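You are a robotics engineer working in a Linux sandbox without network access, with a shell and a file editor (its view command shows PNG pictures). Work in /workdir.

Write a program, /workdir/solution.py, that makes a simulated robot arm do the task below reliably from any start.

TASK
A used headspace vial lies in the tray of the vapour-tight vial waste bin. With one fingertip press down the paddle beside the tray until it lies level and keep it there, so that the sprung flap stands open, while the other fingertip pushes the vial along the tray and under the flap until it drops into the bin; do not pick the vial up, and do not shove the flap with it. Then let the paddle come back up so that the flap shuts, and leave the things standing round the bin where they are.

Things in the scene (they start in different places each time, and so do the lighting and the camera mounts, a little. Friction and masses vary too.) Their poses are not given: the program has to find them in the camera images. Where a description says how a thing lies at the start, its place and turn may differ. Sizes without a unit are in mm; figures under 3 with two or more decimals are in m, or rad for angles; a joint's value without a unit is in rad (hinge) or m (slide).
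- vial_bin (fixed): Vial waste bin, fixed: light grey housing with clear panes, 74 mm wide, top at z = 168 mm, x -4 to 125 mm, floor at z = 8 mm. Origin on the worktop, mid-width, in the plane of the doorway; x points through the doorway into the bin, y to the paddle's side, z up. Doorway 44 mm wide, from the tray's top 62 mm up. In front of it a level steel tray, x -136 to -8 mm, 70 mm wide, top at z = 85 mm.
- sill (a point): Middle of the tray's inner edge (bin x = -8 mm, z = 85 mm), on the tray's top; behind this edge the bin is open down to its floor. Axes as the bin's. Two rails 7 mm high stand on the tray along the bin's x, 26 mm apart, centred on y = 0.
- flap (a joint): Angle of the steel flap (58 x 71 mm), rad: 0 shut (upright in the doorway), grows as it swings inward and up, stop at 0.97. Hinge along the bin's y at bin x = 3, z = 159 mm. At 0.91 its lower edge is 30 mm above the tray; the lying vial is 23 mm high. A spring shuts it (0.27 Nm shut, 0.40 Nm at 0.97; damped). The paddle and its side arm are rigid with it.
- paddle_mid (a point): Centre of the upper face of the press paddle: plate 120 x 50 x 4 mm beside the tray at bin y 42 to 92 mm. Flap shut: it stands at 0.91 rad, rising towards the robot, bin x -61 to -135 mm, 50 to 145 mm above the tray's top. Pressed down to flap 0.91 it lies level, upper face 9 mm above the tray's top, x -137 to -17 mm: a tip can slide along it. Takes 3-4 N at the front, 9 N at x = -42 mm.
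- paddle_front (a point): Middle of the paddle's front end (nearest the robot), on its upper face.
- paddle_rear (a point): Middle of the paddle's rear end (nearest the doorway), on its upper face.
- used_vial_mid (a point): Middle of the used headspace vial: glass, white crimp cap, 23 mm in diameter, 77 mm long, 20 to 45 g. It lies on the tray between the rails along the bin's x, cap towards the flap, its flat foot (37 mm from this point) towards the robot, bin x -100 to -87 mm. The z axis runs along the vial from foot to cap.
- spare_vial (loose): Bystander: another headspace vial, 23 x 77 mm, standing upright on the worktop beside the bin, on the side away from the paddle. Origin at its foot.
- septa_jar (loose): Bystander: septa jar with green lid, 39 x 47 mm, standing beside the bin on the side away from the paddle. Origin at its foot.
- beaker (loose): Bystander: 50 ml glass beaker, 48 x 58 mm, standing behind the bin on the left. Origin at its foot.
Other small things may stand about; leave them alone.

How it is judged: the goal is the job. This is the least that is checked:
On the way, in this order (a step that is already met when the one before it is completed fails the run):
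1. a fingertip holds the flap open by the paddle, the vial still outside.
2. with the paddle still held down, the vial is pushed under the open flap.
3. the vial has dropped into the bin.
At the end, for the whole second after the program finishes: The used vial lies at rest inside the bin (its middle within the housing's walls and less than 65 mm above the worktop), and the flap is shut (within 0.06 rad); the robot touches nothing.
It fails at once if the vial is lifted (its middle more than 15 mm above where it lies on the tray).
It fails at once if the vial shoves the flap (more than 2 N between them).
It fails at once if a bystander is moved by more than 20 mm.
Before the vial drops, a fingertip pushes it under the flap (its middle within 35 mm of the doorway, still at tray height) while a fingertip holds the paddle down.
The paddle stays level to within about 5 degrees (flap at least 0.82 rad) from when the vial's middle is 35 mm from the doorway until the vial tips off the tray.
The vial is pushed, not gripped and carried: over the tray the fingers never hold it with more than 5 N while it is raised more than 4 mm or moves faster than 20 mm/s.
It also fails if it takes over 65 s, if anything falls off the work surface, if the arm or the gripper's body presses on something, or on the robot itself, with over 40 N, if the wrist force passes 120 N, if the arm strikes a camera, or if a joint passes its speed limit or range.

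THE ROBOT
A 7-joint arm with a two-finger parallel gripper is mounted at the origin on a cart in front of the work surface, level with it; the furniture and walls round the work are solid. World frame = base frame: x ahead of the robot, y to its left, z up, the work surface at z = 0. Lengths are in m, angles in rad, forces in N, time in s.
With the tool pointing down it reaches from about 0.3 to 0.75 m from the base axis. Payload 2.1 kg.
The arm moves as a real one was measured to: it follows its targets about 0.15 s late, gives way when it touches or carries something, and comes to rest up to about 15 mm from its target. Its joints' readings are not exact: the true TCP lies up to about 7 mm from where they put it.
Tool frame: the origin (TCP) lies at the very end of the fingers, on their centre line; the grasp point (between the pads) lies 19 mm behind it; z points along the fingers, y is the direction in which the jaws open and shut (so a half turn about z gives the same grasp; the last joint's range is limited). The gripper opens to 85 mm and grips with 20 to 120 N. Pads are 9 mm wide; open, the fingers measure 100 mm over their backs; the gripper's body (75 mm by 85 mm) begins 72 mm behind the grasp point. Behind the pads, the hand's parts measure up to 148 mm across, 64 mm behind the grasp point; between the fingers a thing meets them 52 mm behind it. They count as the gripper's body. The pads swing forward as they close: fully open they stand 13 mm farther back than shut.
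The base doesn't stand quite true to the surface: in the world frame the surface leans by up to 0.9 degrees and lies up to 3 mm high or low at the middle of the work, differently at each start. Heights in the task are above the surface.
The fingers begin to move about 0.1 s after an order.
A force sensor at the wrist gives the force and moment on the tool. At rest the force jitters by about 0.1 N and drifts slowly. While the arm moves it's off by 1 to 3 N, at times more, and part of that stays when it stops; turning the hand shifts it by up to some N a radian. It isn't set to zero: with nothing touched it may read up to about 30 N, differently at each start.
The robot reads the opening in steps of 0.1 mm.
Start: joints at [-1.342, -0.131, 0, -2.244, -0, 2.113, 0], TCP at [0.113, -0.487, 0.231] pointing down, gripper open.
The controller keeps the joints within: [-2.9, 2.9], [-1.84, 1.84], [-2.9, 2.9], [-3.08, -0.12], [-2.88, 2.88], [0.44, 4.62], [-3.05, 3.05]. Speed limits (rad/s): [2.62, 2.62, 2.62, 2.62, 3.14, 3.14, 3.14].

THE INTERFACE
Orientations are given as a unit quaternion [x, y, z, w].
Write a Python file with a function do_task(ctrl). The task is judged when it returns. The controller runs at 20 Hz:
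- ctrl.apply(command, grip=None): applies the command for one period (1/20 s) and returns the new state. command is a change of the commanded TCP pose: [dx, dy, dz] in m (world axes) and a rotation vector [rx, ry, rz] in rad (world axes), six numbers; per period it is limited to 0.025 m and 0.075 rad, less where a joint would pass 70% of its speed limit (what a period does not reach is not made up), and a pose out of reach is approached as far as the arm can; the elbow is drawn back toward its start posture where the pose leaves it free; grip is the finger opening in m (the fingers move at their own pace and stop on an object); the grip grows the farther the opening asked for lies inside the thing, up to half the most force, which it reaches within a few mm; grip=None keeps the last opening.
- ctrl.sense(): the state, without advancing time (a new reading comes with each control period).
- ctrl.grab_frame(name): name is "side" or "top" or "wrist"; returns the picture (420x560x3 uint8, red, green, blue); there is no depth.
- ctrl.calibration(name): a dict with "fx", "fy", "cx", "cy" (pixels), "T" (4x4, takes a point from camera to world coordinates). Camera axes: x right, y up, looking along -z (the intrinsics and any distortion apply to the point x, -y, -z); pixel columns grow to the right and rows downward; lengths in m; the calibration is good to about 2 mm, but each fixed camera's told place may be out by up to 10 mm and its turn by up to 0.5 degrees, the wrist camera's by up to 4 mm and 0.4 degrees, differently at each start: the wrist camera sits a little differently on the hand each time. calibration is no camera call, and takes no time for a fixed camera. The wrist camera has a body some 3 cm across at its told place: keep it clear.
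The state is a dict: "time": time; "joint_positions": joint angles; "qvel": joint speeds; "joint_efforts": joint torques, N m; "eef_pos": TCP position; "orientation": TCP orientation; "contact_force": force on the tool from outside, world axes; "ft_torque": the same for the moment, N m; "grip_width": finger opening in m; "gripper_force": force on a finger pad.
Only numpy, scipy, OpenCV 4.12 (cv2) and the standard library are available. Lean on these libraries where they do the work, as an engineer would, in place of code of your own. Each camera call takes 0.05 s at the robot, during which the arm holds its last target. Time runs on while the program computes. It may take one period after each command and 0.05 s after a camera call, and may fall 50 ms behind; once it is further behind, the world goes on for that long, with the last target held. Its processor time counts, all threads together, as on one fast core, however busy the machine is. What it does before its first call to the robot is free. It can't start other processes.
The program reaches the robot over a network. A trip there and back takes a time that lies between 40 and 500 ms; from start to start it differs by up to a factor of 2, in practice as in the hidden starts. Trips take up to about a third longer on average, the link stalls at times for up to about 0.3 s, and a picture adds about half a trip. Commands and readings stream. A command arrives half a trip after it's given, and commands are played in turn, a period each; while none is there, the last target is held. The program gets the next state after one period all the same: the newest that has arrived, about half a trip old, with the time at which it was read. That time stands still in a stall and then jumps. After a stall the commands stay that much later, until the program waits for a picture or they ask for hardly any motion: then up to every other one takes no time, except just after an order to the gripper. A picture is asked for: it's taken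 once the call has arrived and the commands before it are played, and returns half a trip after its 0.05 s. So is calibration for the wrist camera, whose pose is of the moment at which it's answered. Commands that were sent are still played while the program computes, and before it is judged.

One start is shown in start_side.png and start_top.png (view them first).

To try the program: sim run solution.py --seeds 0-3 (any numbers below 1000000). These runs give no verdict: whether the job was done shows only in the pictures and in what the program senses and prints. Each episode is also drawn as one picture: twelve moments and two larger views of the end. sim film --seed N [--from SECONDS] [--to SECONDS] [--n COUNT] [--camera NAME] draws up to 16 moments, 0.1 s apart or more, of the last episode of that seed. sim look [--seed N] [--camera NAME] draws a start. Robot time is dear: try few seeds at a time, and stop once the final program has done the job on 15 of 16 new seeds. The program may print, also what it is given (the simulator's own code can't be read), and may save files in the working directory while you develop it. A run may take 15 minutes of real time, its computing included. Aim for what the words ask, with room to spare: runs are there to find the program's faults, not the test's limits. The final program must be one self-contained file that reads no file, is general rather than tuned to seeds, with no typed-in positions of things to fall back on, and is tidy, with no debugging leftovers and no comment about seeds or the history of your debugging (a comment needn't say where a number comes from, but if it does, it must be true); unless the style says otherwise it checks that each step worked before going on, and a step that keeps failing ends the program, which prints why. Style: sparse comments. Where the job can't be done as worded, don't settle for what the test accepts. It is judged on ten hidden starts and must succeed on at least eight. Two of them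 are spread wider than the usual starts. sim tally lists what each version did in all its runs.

View /workdir/start_side.png

View /workdir/start_top.png

```bash
cd /workdir; ls -la; sim --help; nproc; python3 -V
```

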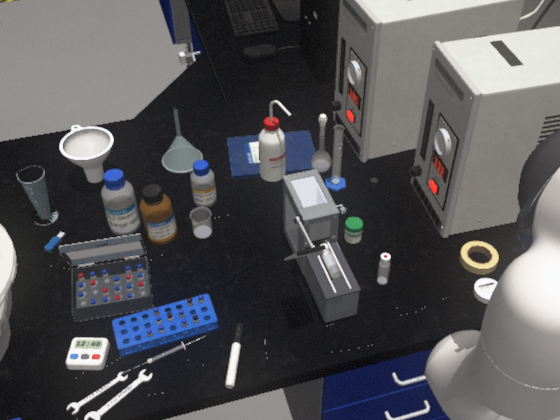

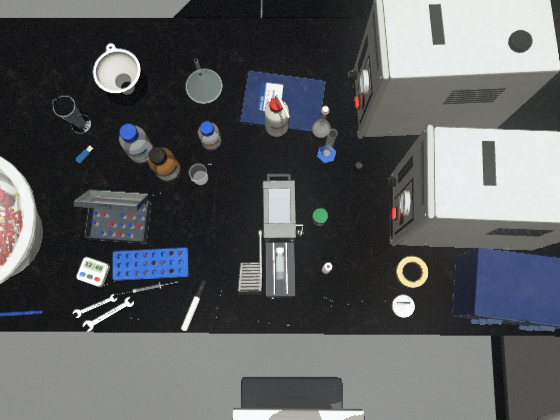

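```text
total 760
drwxr-xr-x  3 agent agent   4096 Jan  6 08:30 .
drwxr-xr-x 23 root  root    4096 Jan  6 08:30 ..
drwxr-xr-x  2 agent agent   4096 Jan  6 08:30 pics
-rw-r--r--  1 agent agent 381018 Jan  1  1970 start_side.png
-rw-r--r--  1 agent agent 379686 Jan  1  1970 start_top.png
usage: sim [-h] {run,look,film,tally} ...

positional arguments:
  {run,look,film,tally}

options:
  -h, --help            show this help message and exit
4
Python 3.13.15
```

```bash
cd /workdir; sim run --help; sim look --help; sim film --help; ls pics; python3 -c "
import cv2
for n,b in (('top',(220,160,340,310)),('side',(260,160,400,330))):
    i=cv2.imread(f'start_{n}.png'); cv2.imwrite(f'/tmp/{n}.png',cv2.resize(i[b[1]:b[3],b[0]:b[2]],None,fx=6,fy=6,interpolation=cv2.INTER_CUBIC))
"; python3 -c "import matplotlib, PIL"; pip list 2>/dev/null
```

View /tmp/top.png

View /tmp/side.png

```text
usage: sim run [-h] [--seeds SEEDS] [--film] program

positional arguments:
  program

options:
  -h, --help     show this help message and exit
  --seeds SEEDS
  --film
usage: sim look [-h] [--seed SEED] [--camera CAMERA]

options:
  -h, --help       show this help message and exit
  --seed SEED
  --camera CAMERA
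usage: sim film [-h] [--seed SEED] [--from START] [--to STOP] [--n N]
                [--camera CAMERA]

options:
  -h, --help       show this help message and exit
  --seed SEED
  --from START
  --to STOP
  --n N
  --camera CAMERA
Traceback (most recent call last):
  File "<string>", line 1, in <module>
    import matplotlib, PIL
ModuleNotFoundError: No module named 'matplotlib'
```

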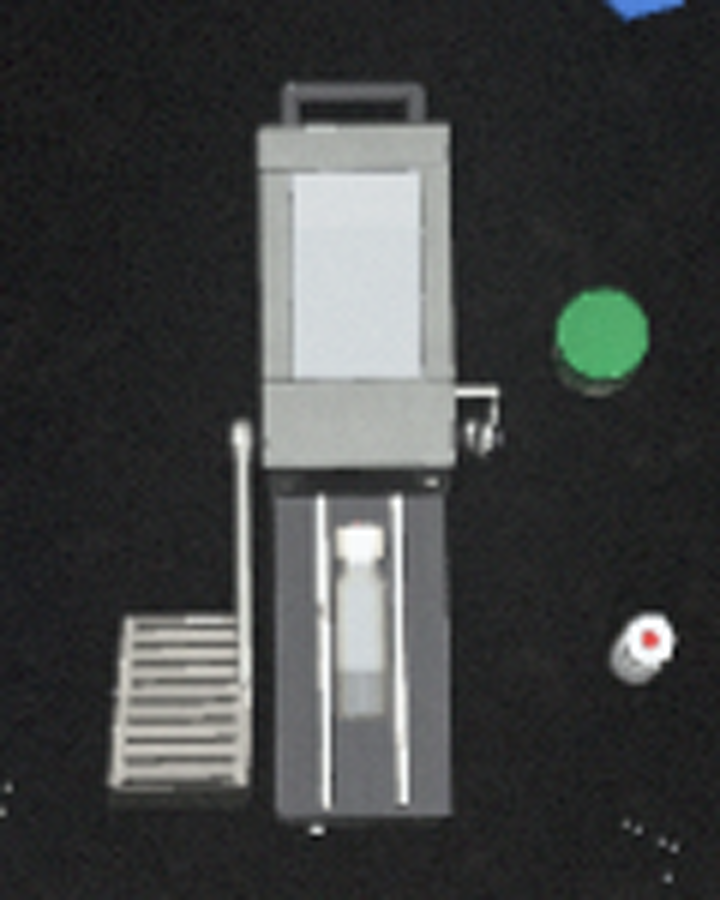

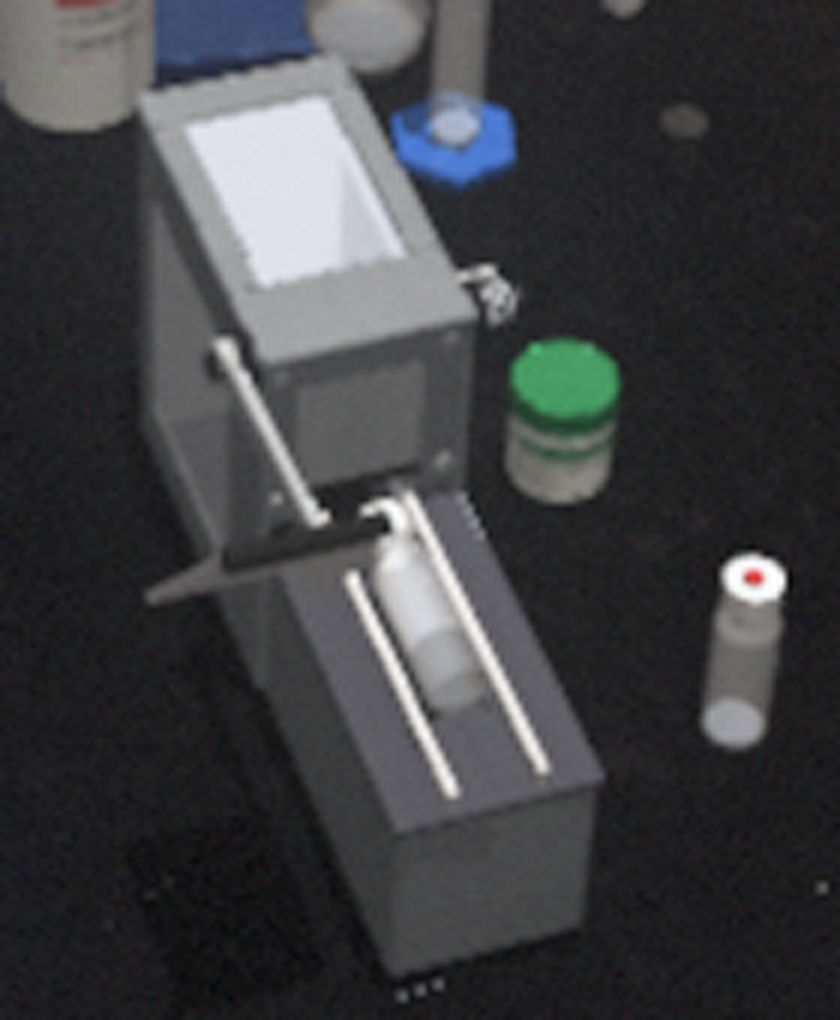

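```bash
cd /workdir; for s in 1 2 3 4 5 6 7 8; do sim look --seed $s --camera top; done; sim look --seed 1 --camera wrist; sim look --seed 1; ls pics
```

```text
picture: /workdir/pics/look_1.png
picture: /workdir/pics/look_2.png
picture: /workdir/pics/look_3.png
picture: /workdir/pics/look_4.png
picture: /workdir/pics/look_5.png
picture: /workdir/pics/look_6.png
picture: /workdir/pics/look_7.png
picture: /workdir/pics/look_8.png
picture: /workdir/pics/look_9.png
picture: /workdir/pics/look_10.png
look_1.png
look_10.png
look_2.png
look_3.png
look_4.png
look_5.png
look_6.png
look_7.png
look_8.png
look_9.png
```

```bash
cd /workdir; python3 -c "
import cv2,numpy as np
I=[cv2.imread(f'pics/look_{i}.png') for i in range(1,11)]
print([i.shape for i in I])
I=[cv2.resize(i,(560,420)) for i in I[:9]]
cv2.imwrite('/tmp/m.png',np.vstack([np.hstack(I[k:k+3]) for k in (0,3,6)]))
"
```

View /tmp/m.png

```text
[(420, 560, 3), (420, 560, 3), (420, 560, 3), (420, 560, 3), (420, 560, 3), (420, 560, 3), (420, 560, 3), (420, 560, 3), (420, 560, 3), (420, 560, 3)]
```

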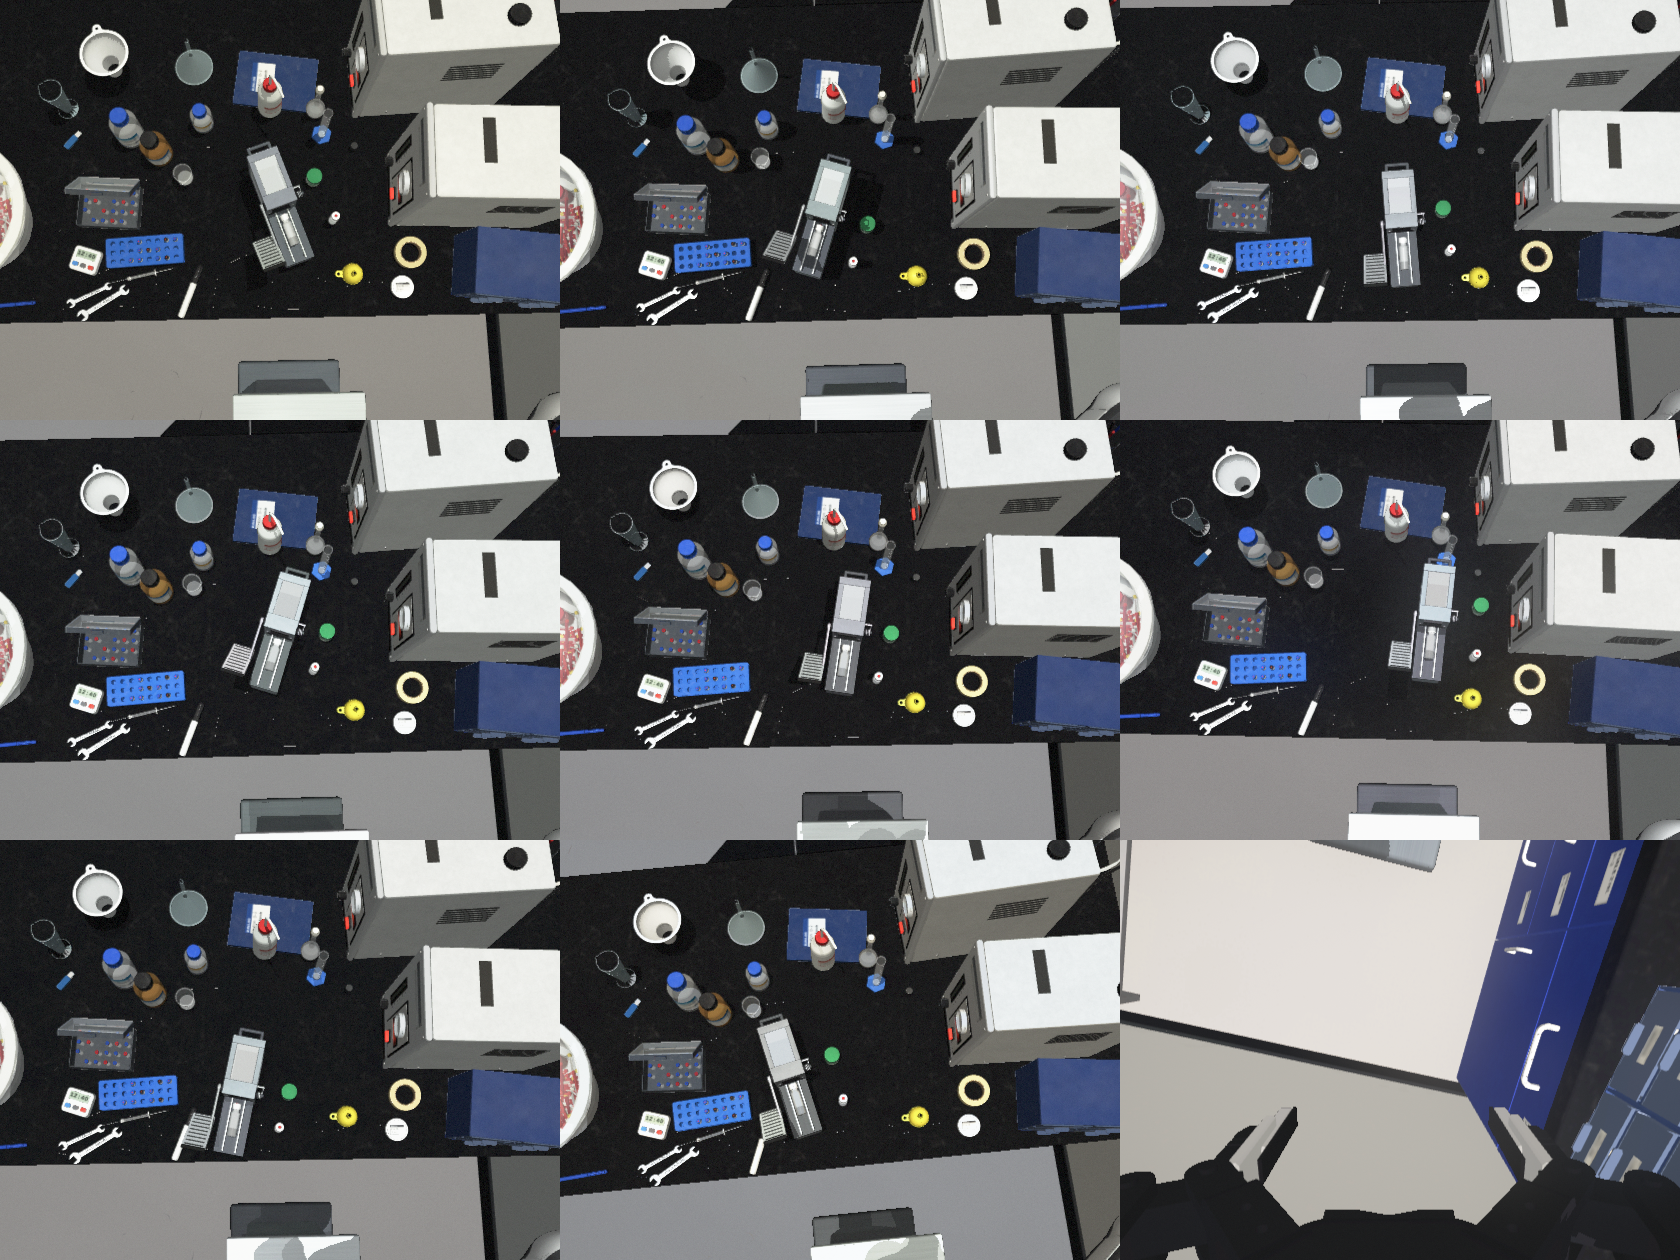

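```bash
cd /workdir; mkdir -p dev; cat > dev/p0.py <<'E'
import numpy as np, pickle
from scipy.spatial.transform import Rotation as R
np.set_printoptions(precision=4,suppress=True)
def do_task(ctrl):
    s=ctrl.sense(); print(s)
    d={}
    for n in ('top','side','wrist'):
        c=ctrl.calibration(n); print(n,c); d[n]=(c,ctrl.grab_frame(n)); print(ctrl.sense()['time'])
    T=np.eye(4);T[:3,:3]=R.from_quat(s['orientation']).as_matrix();T[:3,3]=s['eef_pos']
    print(T, np.linalg.inv(T)@np.array(c['T']))
    pickle.dump(d,open('/workdir/dev/p0.pkl','wb'))
E
sim run dev/p0.py --seeds 1
```

```text
seed 1: ran (2.38 s)
  peaks (forces smoothed over 0.04 s; joint_speed as a share of its limit): {'wrist_N': 0.04, 'joint_speed': 0.0}
  printed:
    {'time': 0.0, 'joint_positions': array([-1.342 , -0.1307,  0.    , -2.2442,  0.    ,  2.1125, -0.    ]), 'qvel': array([-0.0026,  0.0003,  0.0031,  0.0029,  0.0014,  0.003 ,  0.0013]), 'joint_efforts': array([  0.3064, -26.4652,   0.2698,  23.3962,   0.7192,   2.4689,
             0.0382]), 'eef_pos': array([ 0.1133, -0.4867,  0.2309]), 'orientation': array([ 0.7832, -0.6218, -0.0004, -0.0003]), 'contact_force': array([ 0.954 , -6.2357, -2.8086]), 'ft_torque': array([ 0.0165, -0.014 ,  0.0235]), 'gripper_force': 0.0, 'grip_width': 0.085405}
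    top {'fx': 576.8943281658427, 'fy': 576.8943281658427, 'cx': 270.37773493064765, 'cy': 212.32185599013553, 'T': array([[-0.0189,  0.9883, -0.1514,  0.3647],
           [-0.9998, -0.0184,  0.0049,  0.0798],
           [ 0.002 ,  0.1514,  0.9885,  1.4389],
           [ 0.    ,  0.    ,  0.    ,  1.    ]])}
    0.2167
    side {'fx': 685.8532861413456, 'fy': 685.8532861413456, 'cx': 295.08328532195, 'cy': 205.0434526865253, 'T': array([[-0.3563,  0.6754, -0.6456, -0.2889],
           [-0.9344, -0.2567,  0.2471,  0.3751],
           [ 0.0012,  0.6913,  0.7226,  1.1038],
           [ 0.    ,  0.    ,  0.    ,  1.    ]])}
    0.525
    wrist {'fx': 381.31442317544247, 'fy': 381.31442317544247, 'cx': 277.549403186215, 'cy': 209.00751123129132, 'T': array([[ 0.9738, -0.2209, -0.0543,  0.0975],
           [ 0.2275,  0.9449,  0.2354, -0.4201],
           [-0.0007, -0.2416,  0.9704,  0.401 ],
           [ 0.    ,  0.    ,  0.    ,  1.    ]])}
    1.0
    [[ 0.2268 -0.9739 -0.0002  0.1133]
     [-0.9739 -0.2268  0.001  -0.4867]
     [-0.001  -0.     -1.      0.2309]
     [ 0.      0.      0.      1.    ]] [[-0.0007 -0.9701 -0.2426 -0.0686]
     [-1.      0.0008 -0.0005  0.0003]
     [ 0.0007  0.2426 -0.9701 -0.1701]
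     [ 0.      0.      0.      1.    ]]
1 run
```

```bash
cd /workdir; cat > dev/base.py <<'E'
import numpy as np, cv2
from scipy.spatial.transform import Rotation as Rot

def rz(a):
    return Rot.from_euler('z', a).as_matrix()

def project(cal, pts):
    T = np.asarray(cal['T'])
    p = (pts - T[:3, 3]) @ T[:3, :3]
    return np.stack([cal['cx'] - cal['fx'] * p[..., 0] / p[..., 2],
                     cal['cy'] + cal['fy'] * p[..., 1] / p[..., 2]], -1)

def sample(img, uv):
    uv = uv.astype(np.float32)
    return cv2.remap(img, uv[..., 0], uv[..., 1], cv2.INTER_LINEAR)

def find_bin(img, cal):
    grey = np.sqrt(cv2.cvtColor(img, cv2.COLOR_RGB2GRAY).astype(np.float32))
    res = 0.003
    x, y = np.meshgrid(np.arange(-50, 48) * res, np.arange(-17, 18) * res, indexing='ij')
    lid = ((x > -.004) & (x < .125) & (abs(y) < .037)).astype(np.float32)
    tray = ((x > -.136) & (abs(y) < .035)) * .5 + ((x > -.13) & (abs(abs(y) - .015) < .002)) * .5
    parts = [(0.168, lid, slice(52, None)), (0.088, tray.astype(np.float32), slice(0, 42))]
    gx, gy = np.meshgrid(np.arange(-120, 121) * res, np.arange(-100, 101) * res, indexing='ij')
    best = (-9,)
    for yaw in np.radians(np.arange(-50, 51, 2.5)):
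        grid = np.stack([gx, gy, 0 * gx], -1) @ rz(yaw).T + [0.55, 0, 0]
        score = 0
        for z, tpl, rows in parts:
            view = sample(grey, project(cal, grid + [0, 0, z]))
            a, b, _ = rows.indices(len(tpl))
            score = score + cv2.matchTemplate(view[a:len(view) - len(tpl) + b], tpl[rows], cv2.TM_CCOEFF_NORMED) / 2
        i, j = np.unravel_index(score.argmax(), score.shape)
        if score[i, j] > best[0]:
            best = (score[i, j], grid[i + 50, j + 17], yaw)
    return best
E
cat > dev/t.py <<'E'
import pickle,time,sys
sys.path.insert(0,'dev')
from base import *
d=pickle.load(open('dev/p0.pkl','rb'));c,i=d['top']
t=time.process_time();print(find_bin(i,c),time.process_time()-t)
E
python3 dev/t.py
cat dev/base.py > dev/p1.py; cat >> dev/p1.py <<'E'
import pickle
np.set_printoptions(precision=4,suppress=True)
def do_task(ctrl):
    log=[];shots=[]
    cal=ctrl.calibration('top'); sc,o,yaw=find_bin(ctrl.grab_frame('top'),cal); print(sc,o,yaw)
    s=ctrl.sense(); P=[np.array(s['eef_pos']),Rot.from_quat(s['orientation'])]
    def step(p,r,g=None):
        s=ctrl.apply(np.r_[p-P[0],(r*P[1].inv()).as_rotvec()],g);P[0]=p;P[1]=r
        log.append((p,r.as_quat(),s));return s
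    def move(p,r,T,g=None):
        p0,r0=P; w=(r*r0.inv()).as_rotvec();n=int(T*20)
        for k in range(1,n+1):
            u=k/n;u=u*u*(3-2*u)
            step(p0+(p-p0)*u,Rot.from_rotvec(w*u)*r0,g)
    def shot():
        for k in range(20): s=step(*P)
        im=ctrl.grab_frame('wrist');c=ctrl.calibration('wrist');s=step(*P)
        shots.append((im,c,s));print(s['time'],P[0],s['eef_pos']-P[0],(Rot.from_quat(s['orientation'])*P[1].inv()).as_rotvec(),s['contact_force'],s['grip_width'])
    down=lambda a:Rot.from_euler('z',a)*Rot.from_euler('x',np.pi)
    B=lambda *p:o+rz(yaw)@np.array(p)
    move(np.array([.2,-.38,.38]),down(-1.1),1.5)
    move(B(-.03,.02,.33),down(yaw),3,0.06)
    shot()
    move(B(-.06,.033,.26),down(yaw),1.5)
    shot()
    move(B(-.12,.033,.26),down(yaw),1.5)
    shot()
    move(B(-.0,.0,.26),down(yaw),1.5)
    shot()
    pickle.dump((o,yaw,log,shots,ctrl.grab_frame('side'),ctrl.calibration('side')),open('/workdir/dev/p1.pkl','wb'))
E
```

```text
(np.float32(0.8116456), array([0.58279252, 0.0502459 , 0.        ]), np.float64(0.3490658503988659)) 0.368011058
```

```bash
cd /workdir; sim run dev/p1.py --seeds 1; python3 -c "
import pickle,cv2,numpy as np
o,yaw,log,shots,si,sc=pickle.load(open('dev/p1.pkl','rb'))
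I=[cv2.resize(s[0][...,::-1],None,fx=1.6,fy=1.6,interpolation=cv2.INTER_CUBIC) for s in shots]
cv2.imwrite('/tmp/m.png',np.vstack([np.hstack(I[:2]),np.hstack(I[2:])]))"
```

View /tmp/m.png

```text
seed 1: ran (17.21 s, 0.19 s of it while the program computed)
  peaks (forces smoothed over 0.04 s; joint_speed as a share of its limit): {'wrist_N': 1.01, 'joint_speed': 0.17}
  printed:
    0.8116456 [0.5828 0.0502 0.    ] 0.3490658503988659
    6.4417 [0.5478 0.0588 0.33  ] [-0.0028  0.0021 -0.001 ] [ 0.0127  0.001  -0.0153] [ 1.3342  1.4212 -2.7783] 0.06003
    9.4667 [0.5151 0.0607 0.26  ] [-0.0004  0.0023 -0.0024] [ 0.011   0.0308 -0.0068] [ 1.7405  1.4515 -2.6963] 0.06003
    12.4917 [0.4587 0.0402 0.26  ] [-0.0009  0.0019 -0.002 ] [ 0.0075  0.0317 -0.017 ] [ 1.9655  1.1948 -2.7165] 0.06003
    15.5167 [0.5828 0.0502 0.26  ] [ 0.0013  0.0029 -0.0017] [ 0.0173 -0.0159 -0.009 ] [ 1.54    1.4209 -2.7578] 0.06003
seed 1 drawn, picture: /workdir/pics/film_2_1.png
1 run
```

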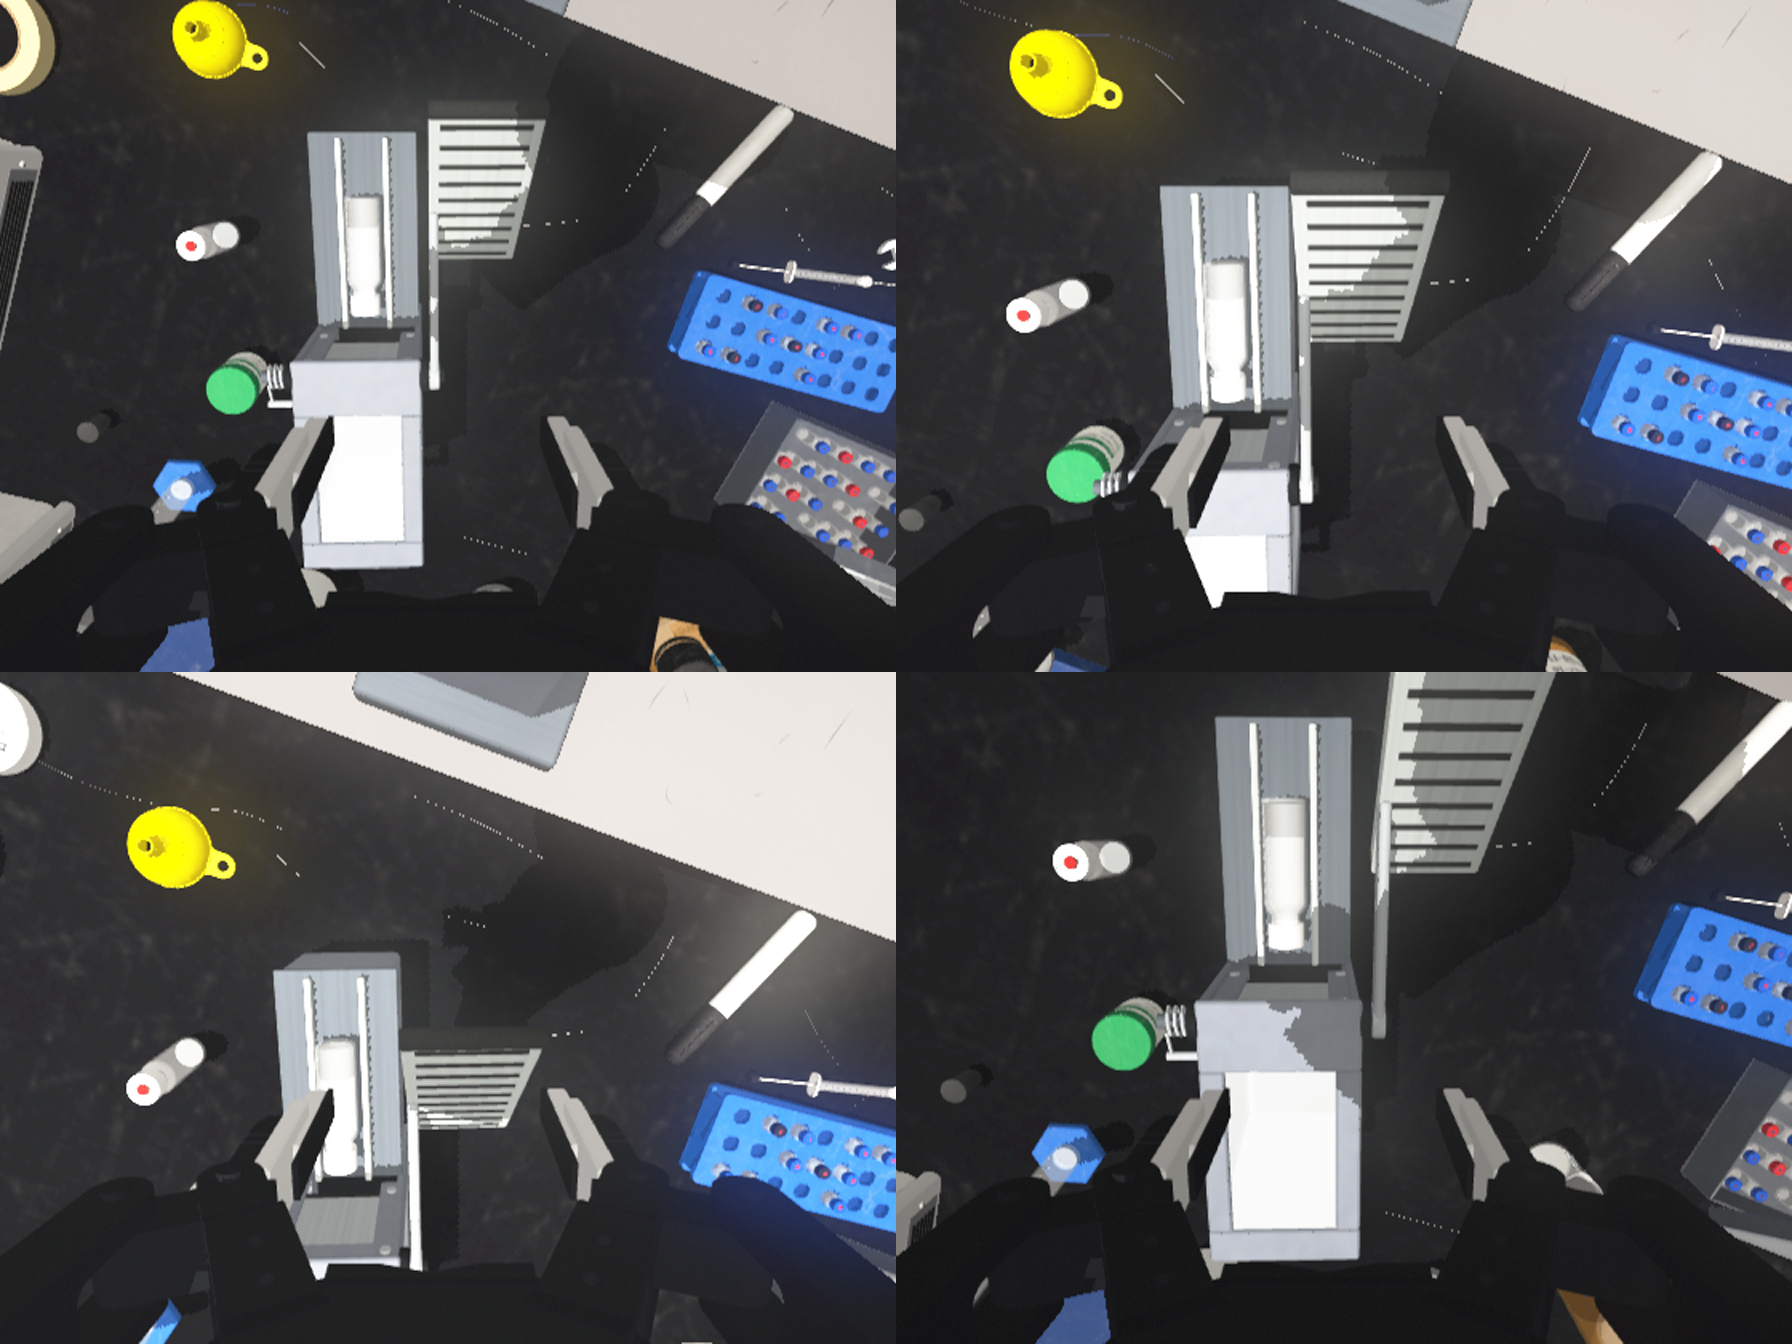

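```bash
cd /workdir; cat > dev/fit.py <<'E'
from base import *
from scipy.optimize import least_squares
HINGE=np.array([.003,0,.159])
def swing(p,angle):
    return (np.asarray(p)-HINGE)@Rot.from_euler('y',0.91-angle).as_matrix().T+HINGE
def outline(corners,n,sides):
    c=np.array(corners,float);mid=c.mean(0);pts=[];nrm=[]
    for k in sides:
        a,b=c[k],c[(k+1)%4]
        m=max(int(np.linalg.norm(b-a)/n),4)
        pts+=list(a+np.linspace(.08,.92,m)[:,None]*(b-a)); v=mid-(a+b)/2; nrm+=[v/np.linalg.norm(v)]*m
    return np.array(pts),np.array(nrm)
def rect(x0,x1,y0,y1,z): return [(x0,y0,z),(x1,y0,z),(x1,y1,z),(x0,y1,z)]
parts=[outline(rect(-.136,-.008,-.035,.035,.085),.004,(0,2,3)),outline(rect(-.004,.125,-.037,.037,.168),.004,(0,1,2,3)),outline(swing(rect(-.137,-.017,.042,.092,.094),0),.004,(1,2))]
P=np.vstack([p[0] for p in parts]);N=np.vstack([p[1] for p in parts])
def place(q,p): return p@rz(q[3]).T+q[:3]
def fit(img,cal,q,P=P,N=N,place=place):
    grey=cv2.GaussianBlur(np.sqrt(cv2.cvtColor(img,cv2.COLOR_RGB2GRAY).astype(np.float32)),(0,0),.7)
    for reach in (10,6,3,3):
        uv=project(cal,place(q,P));n=project(cal,place(q,P+.001*N))-uv;n/=np.linalg.norm(n,axis=1)[:,None]
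        t=np.arange(-reach,reach+.1,.25)
        line=uv[:,None]+t[None,:,None]*n[:,None]
        g=sample(grey,line+n[:,None]*.75)-sample(grey,line-n[:,None]*.75)
        ok=g.max(1)>.6;hit=line[np.arange(len(P)),g.argmax(1)]
        f=lambda q:((project(cal,place(q,P))-hit)*n).sum(1)[ok]
        q=least_squares(f,q,loss='cauchy',f_scale=max(reach/6,.7),x_scale=.001).x
    return q,(abs(f(q))<1.2).sum()/len(P),hit,ok
if __name__=='__main__':
    import pickle
    np.set_printoptions(precision=4,suppress=True)
    o,yaw,log,shots,si,sc=pickle.load(open('dev/p1.pkl','rb'))
    I=[]
    for im,c,s in shots:
        sc,o2,y2=find_bin(im,c);print(sc,o2,y2)
        q,gd,hit,ok=fit(im,c,np.r_[o2,y2]);print(q,gd)
        v=cv2.resize(im[...,::-1],None,fx=3,fy=3,interpolation=cv2.INTER_CUBIC)
        dot=lambda p,col:cv2.circle(v,tuple(int(round(a*3+1)) for a in p),2,col,-1)
        for p in project(c,place(q,P)):dot(p,(0,0,255))
        for p in hit[ok]:dot(p,(0,255,0))
        for y in (-.013,.013):
            for p in project(c,place(q,np.array([(x,y,.092) for x in np.arange(-.13,0,.01)]))):dot(p,(255,0,0))
        R=Rot.from_quat(s['orientation'])
        for p in project(c,s['eef_pos']+R.apply([(x,y,z) for x in(-.0045,.0045) for y in(-.03,.03) for z in (0,-.005)])):dot(p,(255,0,255))
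        I.append(v[:1100,400:1250])
    cv2.imwrite('/tmp/m.png',np.hstack([I[1],I[3]]))
E
python3 dev/fit.py
```

View /tmp/m.png

```text
0.7695299 [0.5977 0.0269 0.    ] 0.3490658503988659
[0.5957 0.0262 0.003  0.3437] 0.7174887892376681
0.78171545 [0.7296 0.0566 0.    ] -0.08726646259971647
[ 0.7313  0.0577  0.0083 -0.0646] 0.11659192825112108
0.6399431 [ 0.6158 -0.1803  0.    ] -0.7853981633974483
[ 0.6157 -0.1596  0.0524 -0.5598] 0.06726457399103139
0.82294977 [0.5977 0.0269 0.    ] 0.3490658503988659
[0.5958 0.0282 0.0011 0.3467] 0.7040358744394619
```

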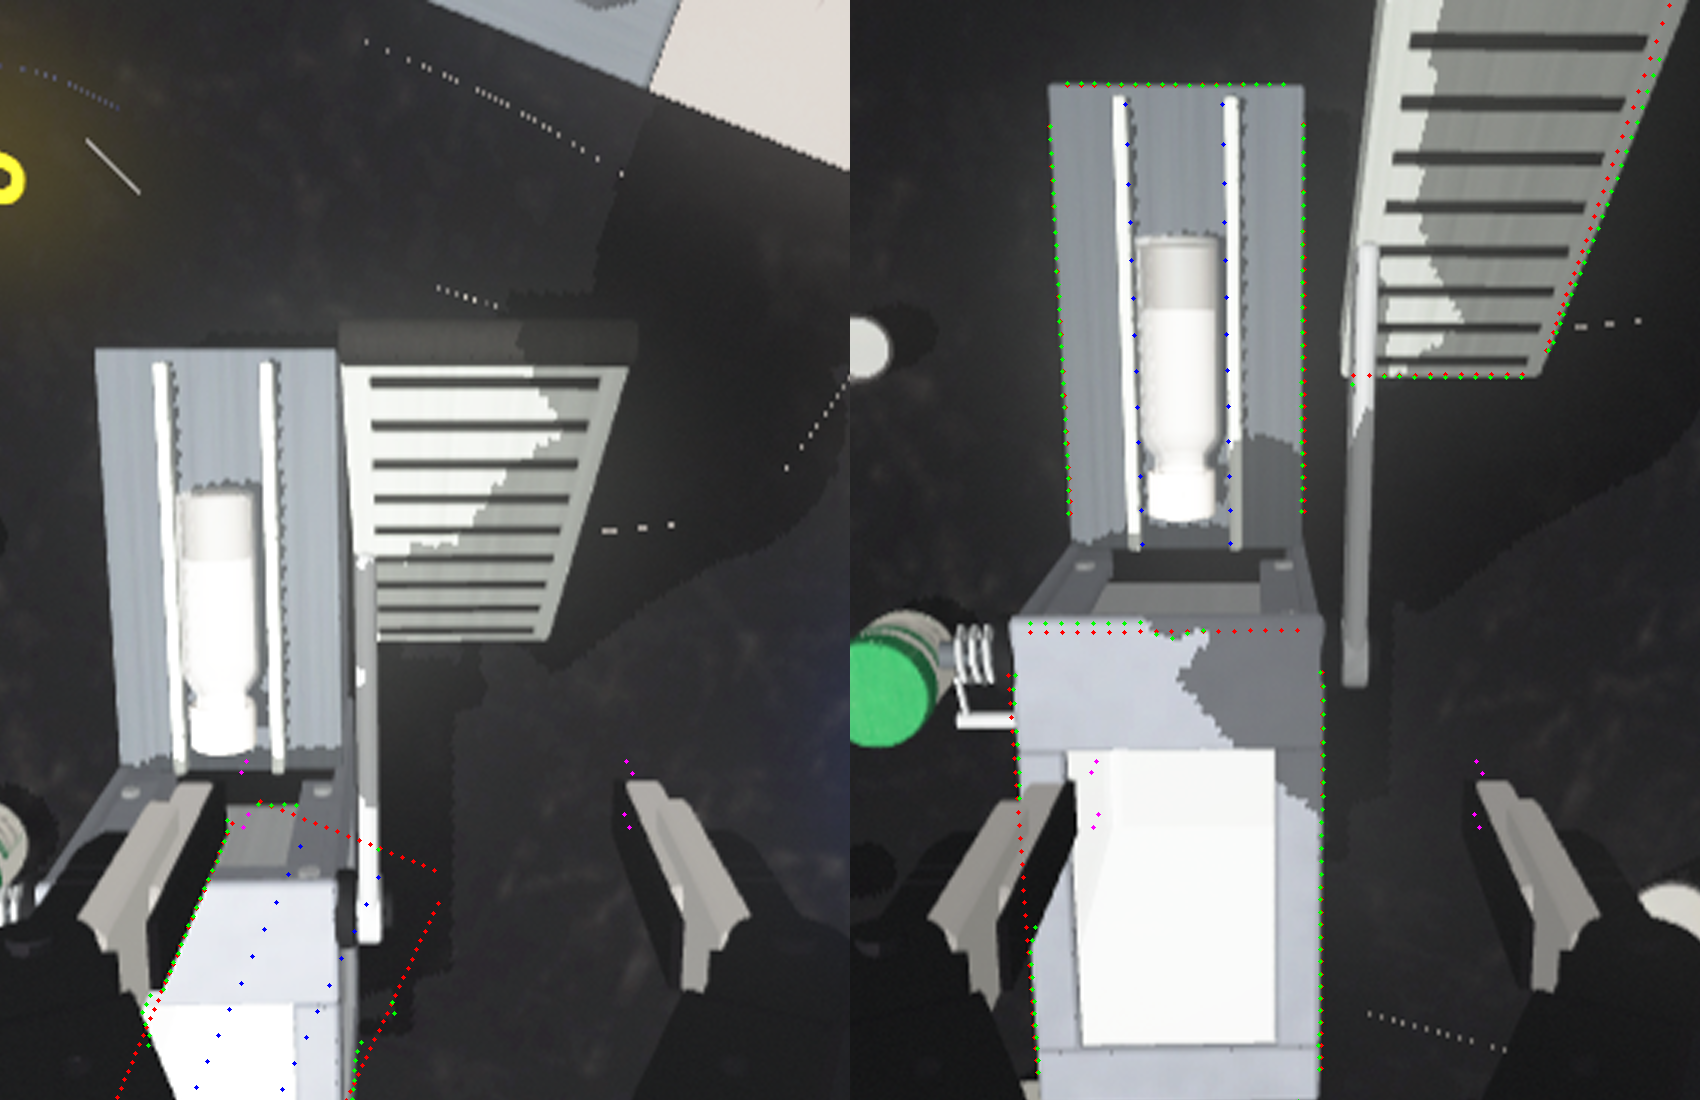

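```bash
cd /workdir; cat > dev/t.py <<'E'
import pickle,numpy as np
from scipy.spatial.transform import Rotation as Rot
np.set_printoptions(precision=1,suppress=True,linewidth=170)
o,yaw,log,shots,si,sc=pickle.load(open('dev/p1.pkl','rb'))
for p,q,s in log[70:220:3]:
    print('%.2f'%s['time'],p*1e3,(s['eef_pos']-p)*1e3,(Rot.from_quat(s['orientation'])*Rot.from_quat(q).inv()).as_rotvec()*1e3,s['contact_force'])
print(log[-1][2]['joint_positions'])
E
python3 dev/t.py
```

View /workdir/pics/film_2_1.png

```text
3.96 [465.2 -45.4 341.9] [-60.3 -64.1   6.2] [ -19.9   10.9 -253.3] [ 2.2 -1.  -4.3]
4.11 [486.8 -18.2 338.8] [-56.6 -59.8   5.7] [ -16.4    4.8 -239.6] [ 3.3 -0.4 -2.9]
4.26 [505.9   5.9 336. ] [-51.7 -52.4   5. ] [  -5.2    1.2 -221.7] [ 3.  -0.9 -2.6]
4.41 [522.   26.3 333.7] [-46.1 -43.4   4.1] [   8.2    0.1 -198.8] [ 2.2  0.6 -1.8]
4.56 [534.7  42.3 331.9] [-39.7 -35.2   3.1] [  11.8    1.1 -169.5] [ 2.8  0.6 -2.2]
4.71 [543.3  53.2 330.6] [-31.9 -25.9   1.8] [  12.5    3.1 -134.3] [ 2.9  0.2 -3.1]
4.86 [547.5  58.4 330. ] [-22.4 -15.1   0.3] [ 12.5   4.8 -93.7] [ 2.3  1.6 -2.7]
5.01 [547.8  58.8 330. ] [-12.1  -3.8  -1.2] [ 12.    4.7 -52.3] [ 1.8  1.5 -2.5]
5.16 [547.8  58.8 330. ] [-5.5  2.4 -2.2] [ 11.5   4.  -27.7] [ 1.9  1.5 -2.6]
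5.31 [547.8  58.8 330. ] [-3.1  2.4 -2.1] [ 11.7   3.  -20.5] [ 1.6  1.5 -2.7]
5.46 [547.8  58.8 330. ] [-2.8  1.6 -1.6] [ 12.3   2.  -19. ] [ 1.6  1.2 -2.6]
5.61 [547.8  58.8 330. ] [-2.8  2.  -1.4] [ 12.3   1.7 -17.7] [ 1.4  1.4 -2.6]
5.76 [547.8  58.8 330. ] [-2.8  2.1 -1.3] [ 12.3   1.5 -16.9] [ 1.4  1.4 -2.7]
5.91 [547.8  58.8 330. ] [-2.8  2.  -1.2] [ 12.4   1.3 -16.6] [ 1.4  1.4 -2.8]
6.54 [547.3  58.8 329.1] [-2.4  2.1 -0.1] [ 12.7   1.  -15.3] [ 1.2  1.4 -2.7]
6.69 [545.3  58.9 324.8] [-0.4  2.   4.2] [ 12.7   1.  -15.3] [ 1.4  1.4 -2.6]
6.84 [542.   59.1 317.7] [ 2.9  1.8 11.1] [ 13.    1.4 -15.1] [ 1.3  1.5 -2.8]
6.99 [537.8  59.4 308.7] [ 6.2  1.9 17.7] [ 13.5   6.2 -14.4] [ 2.   1.4 -2.4]
7.14 [533.1  59.7 298.5] [ 6.3  1.6 20.9] [ 12.5  20.4 -13.6] [ 1.6  1.7 -2.4]
7.29 [528.2  60.  288. ] [ 7.6  1.7 21.4] [ 11.9  29.1 -12.4] [ 1.8  0.8 -2.7]
7.44 [523.6  60.2 278.1] [ 9.1  2.  19.6] [ 11.6  34.4 -11.1] [ 1.6  1.6 -2.5]
7.59 [519.6  60.5 269.7] [ 9.7  2.2 16.3] [11.1 38.3 -9.9] [ 1.8  1.3 -3.1]
7.74 [516.7  60.6 263.4] [ 8.3  2.1 12.3] [ 9.9 39.6 -9.1] [ 1.8  1.  -2.2]
7.89 [515.2  60.7 260.2] [5.3 1.9 7.1] [ 8.5 38.6 -8.3] [ 1.8  1.4 -3.1]
8.04 [515.1  60.7 260. ] [1.9 1.9 0.9] [ 7.6 36.8 -7.7] [ 1.4  1.4 -3. ]
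8.19 [515.1  60.7 260. ] [ 0.1  1.8 -2.7] [ 7.5 34.6 -7.5] [ 1.7  1.7 -3.1]
8.34 [515.1  60.7 260. ] [-0.3  1.8 -3. ] [ 7.9 32.1 -7.5] [ 1.9  1.3 -2.8]
8.49 [515.1  60.7 260. ] [-0.2  1.8 -2.4] [ 8.4 30.8 -7.5] [ 1.8  1.5 -2.8]
8.64 [515.1  60.7 260. ] [-0.2  1.9 -2.4] [ 8.9 30.8 -7.4] [ 1.6  1.4 -2.7]
8.79 [515.1  60.7 260. ] [-0.3  2.  -2.5] [ 9.4 30.8 -7.2] [ 1.7  1.6 -2.7]
8.94 [515.1  60.7 260. ] [-0.3  2.1 -2.4] [ 9.9 30.8 -7.1] [ 1.5  1.4 -2.7]
9.57 [514.4  60.5 260. ] [ 0.4  2.6 -2.4] [11.  30.8 -6.8] [ 1.7  1.3 -2.7]
9.72 [510.9  59.2 260. ] [ 3.8  3.8 -2.4] [11.  30.8 -6.8] [ 1.8  1.4 -2.7]
9.87 [505.2  57.1 260. ] [ 9.3  5.8 -2.6] [11.2 31.2 -7. ] [ 1.9  1.4 -2.7]
10.02 [497.9  54.5 260. ] [14.4  7.4 -3. ] [10.9 32.7 -8.5] [ 2.   1.7 -3.1]
10.17 [489.7  51.5 260. ] [17.8  8.3 -3. ] [  9.9  34.3 -11.4] [ 2.   1.6 -2.4]
10.32 [481.3  48.4 260. ] [19.1  8.6 -2.7] [  8.4  35.6 -15.2] [ 2.3  1.1 -2.8]
10.46 [473.4  45.5 260. ] [19.2  8.5 -2.4] [  7.   36.9 -17.7] [ 2.2  1.5 -2.6]
10.62 [466.5  43.  260. ] [16.7  7.4 -2.2] [  5.8  38.2 -18.6] [ 2.3  1.3 -3.2]
10.77 [461.5  41.2 260. ] [13.4  6.1 -2.1] [  5.1  38.2 -18.9] [ 1.6  1.5 -3.1]
10.92 [458.9  40.3 260. ] [ 8.6  4.4 -2. ] [  4.8  37.6 -19. ] [ 2.   1.6 -2.8]
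11.07 [458.7  40.2 260. ] [ 3.1  2.6 -1.9] [  4.8  36.2 -19. ] [ 1.5  1.4 -2.7]
11.22 [458.7  40.2 260. ] [-0.2  1.6 -1.9] [  5.2  34.3 -19. ] [ 1.7  1.3 -2.6]
11.37 [458.7  40.2 260. ] [-1.   1.6 -1.9] [  5.7  32.4 -18.7] [ 2.   1.3 -2.8]
11.52 [458.7  40.2 260. ] [-0.9  1.8 -2.1] [  6.2  31.8 -18.4] [ 2.   1.2 -2.8]
11.67 [458.7  40.2 260. ] [-0.8  1.8 -2. ] [  6.8  31.7 -18.3] [ 2.   1.1 -3. ]
11.82 [458.7  40.2 260. ] [-0.8  1.9 -2. ] [  7.2  31.7 -18.2] [ 1.9  1.2 -3. ]
11.97 [458.7  40.2 260. ] [-0.8  1.9 -2. ] [  7.4  31.7 -17.9] [ 2.   1.1 -2.9]
12.59 [460.3  40.3 260. ] [-2.4  1.8 -2. ] [  7.5  31.7 -17. ] [ 2.   1.4 -2.8]
12.74 [467.9  41.  260. ] [-10.1   1.2  -2. ] [  7.5  31.7 -17. ] [ 1.9  1.1 -2.7]
[ 0.1  0.1  0.  -1.9  0.   2.  -0.3]
```

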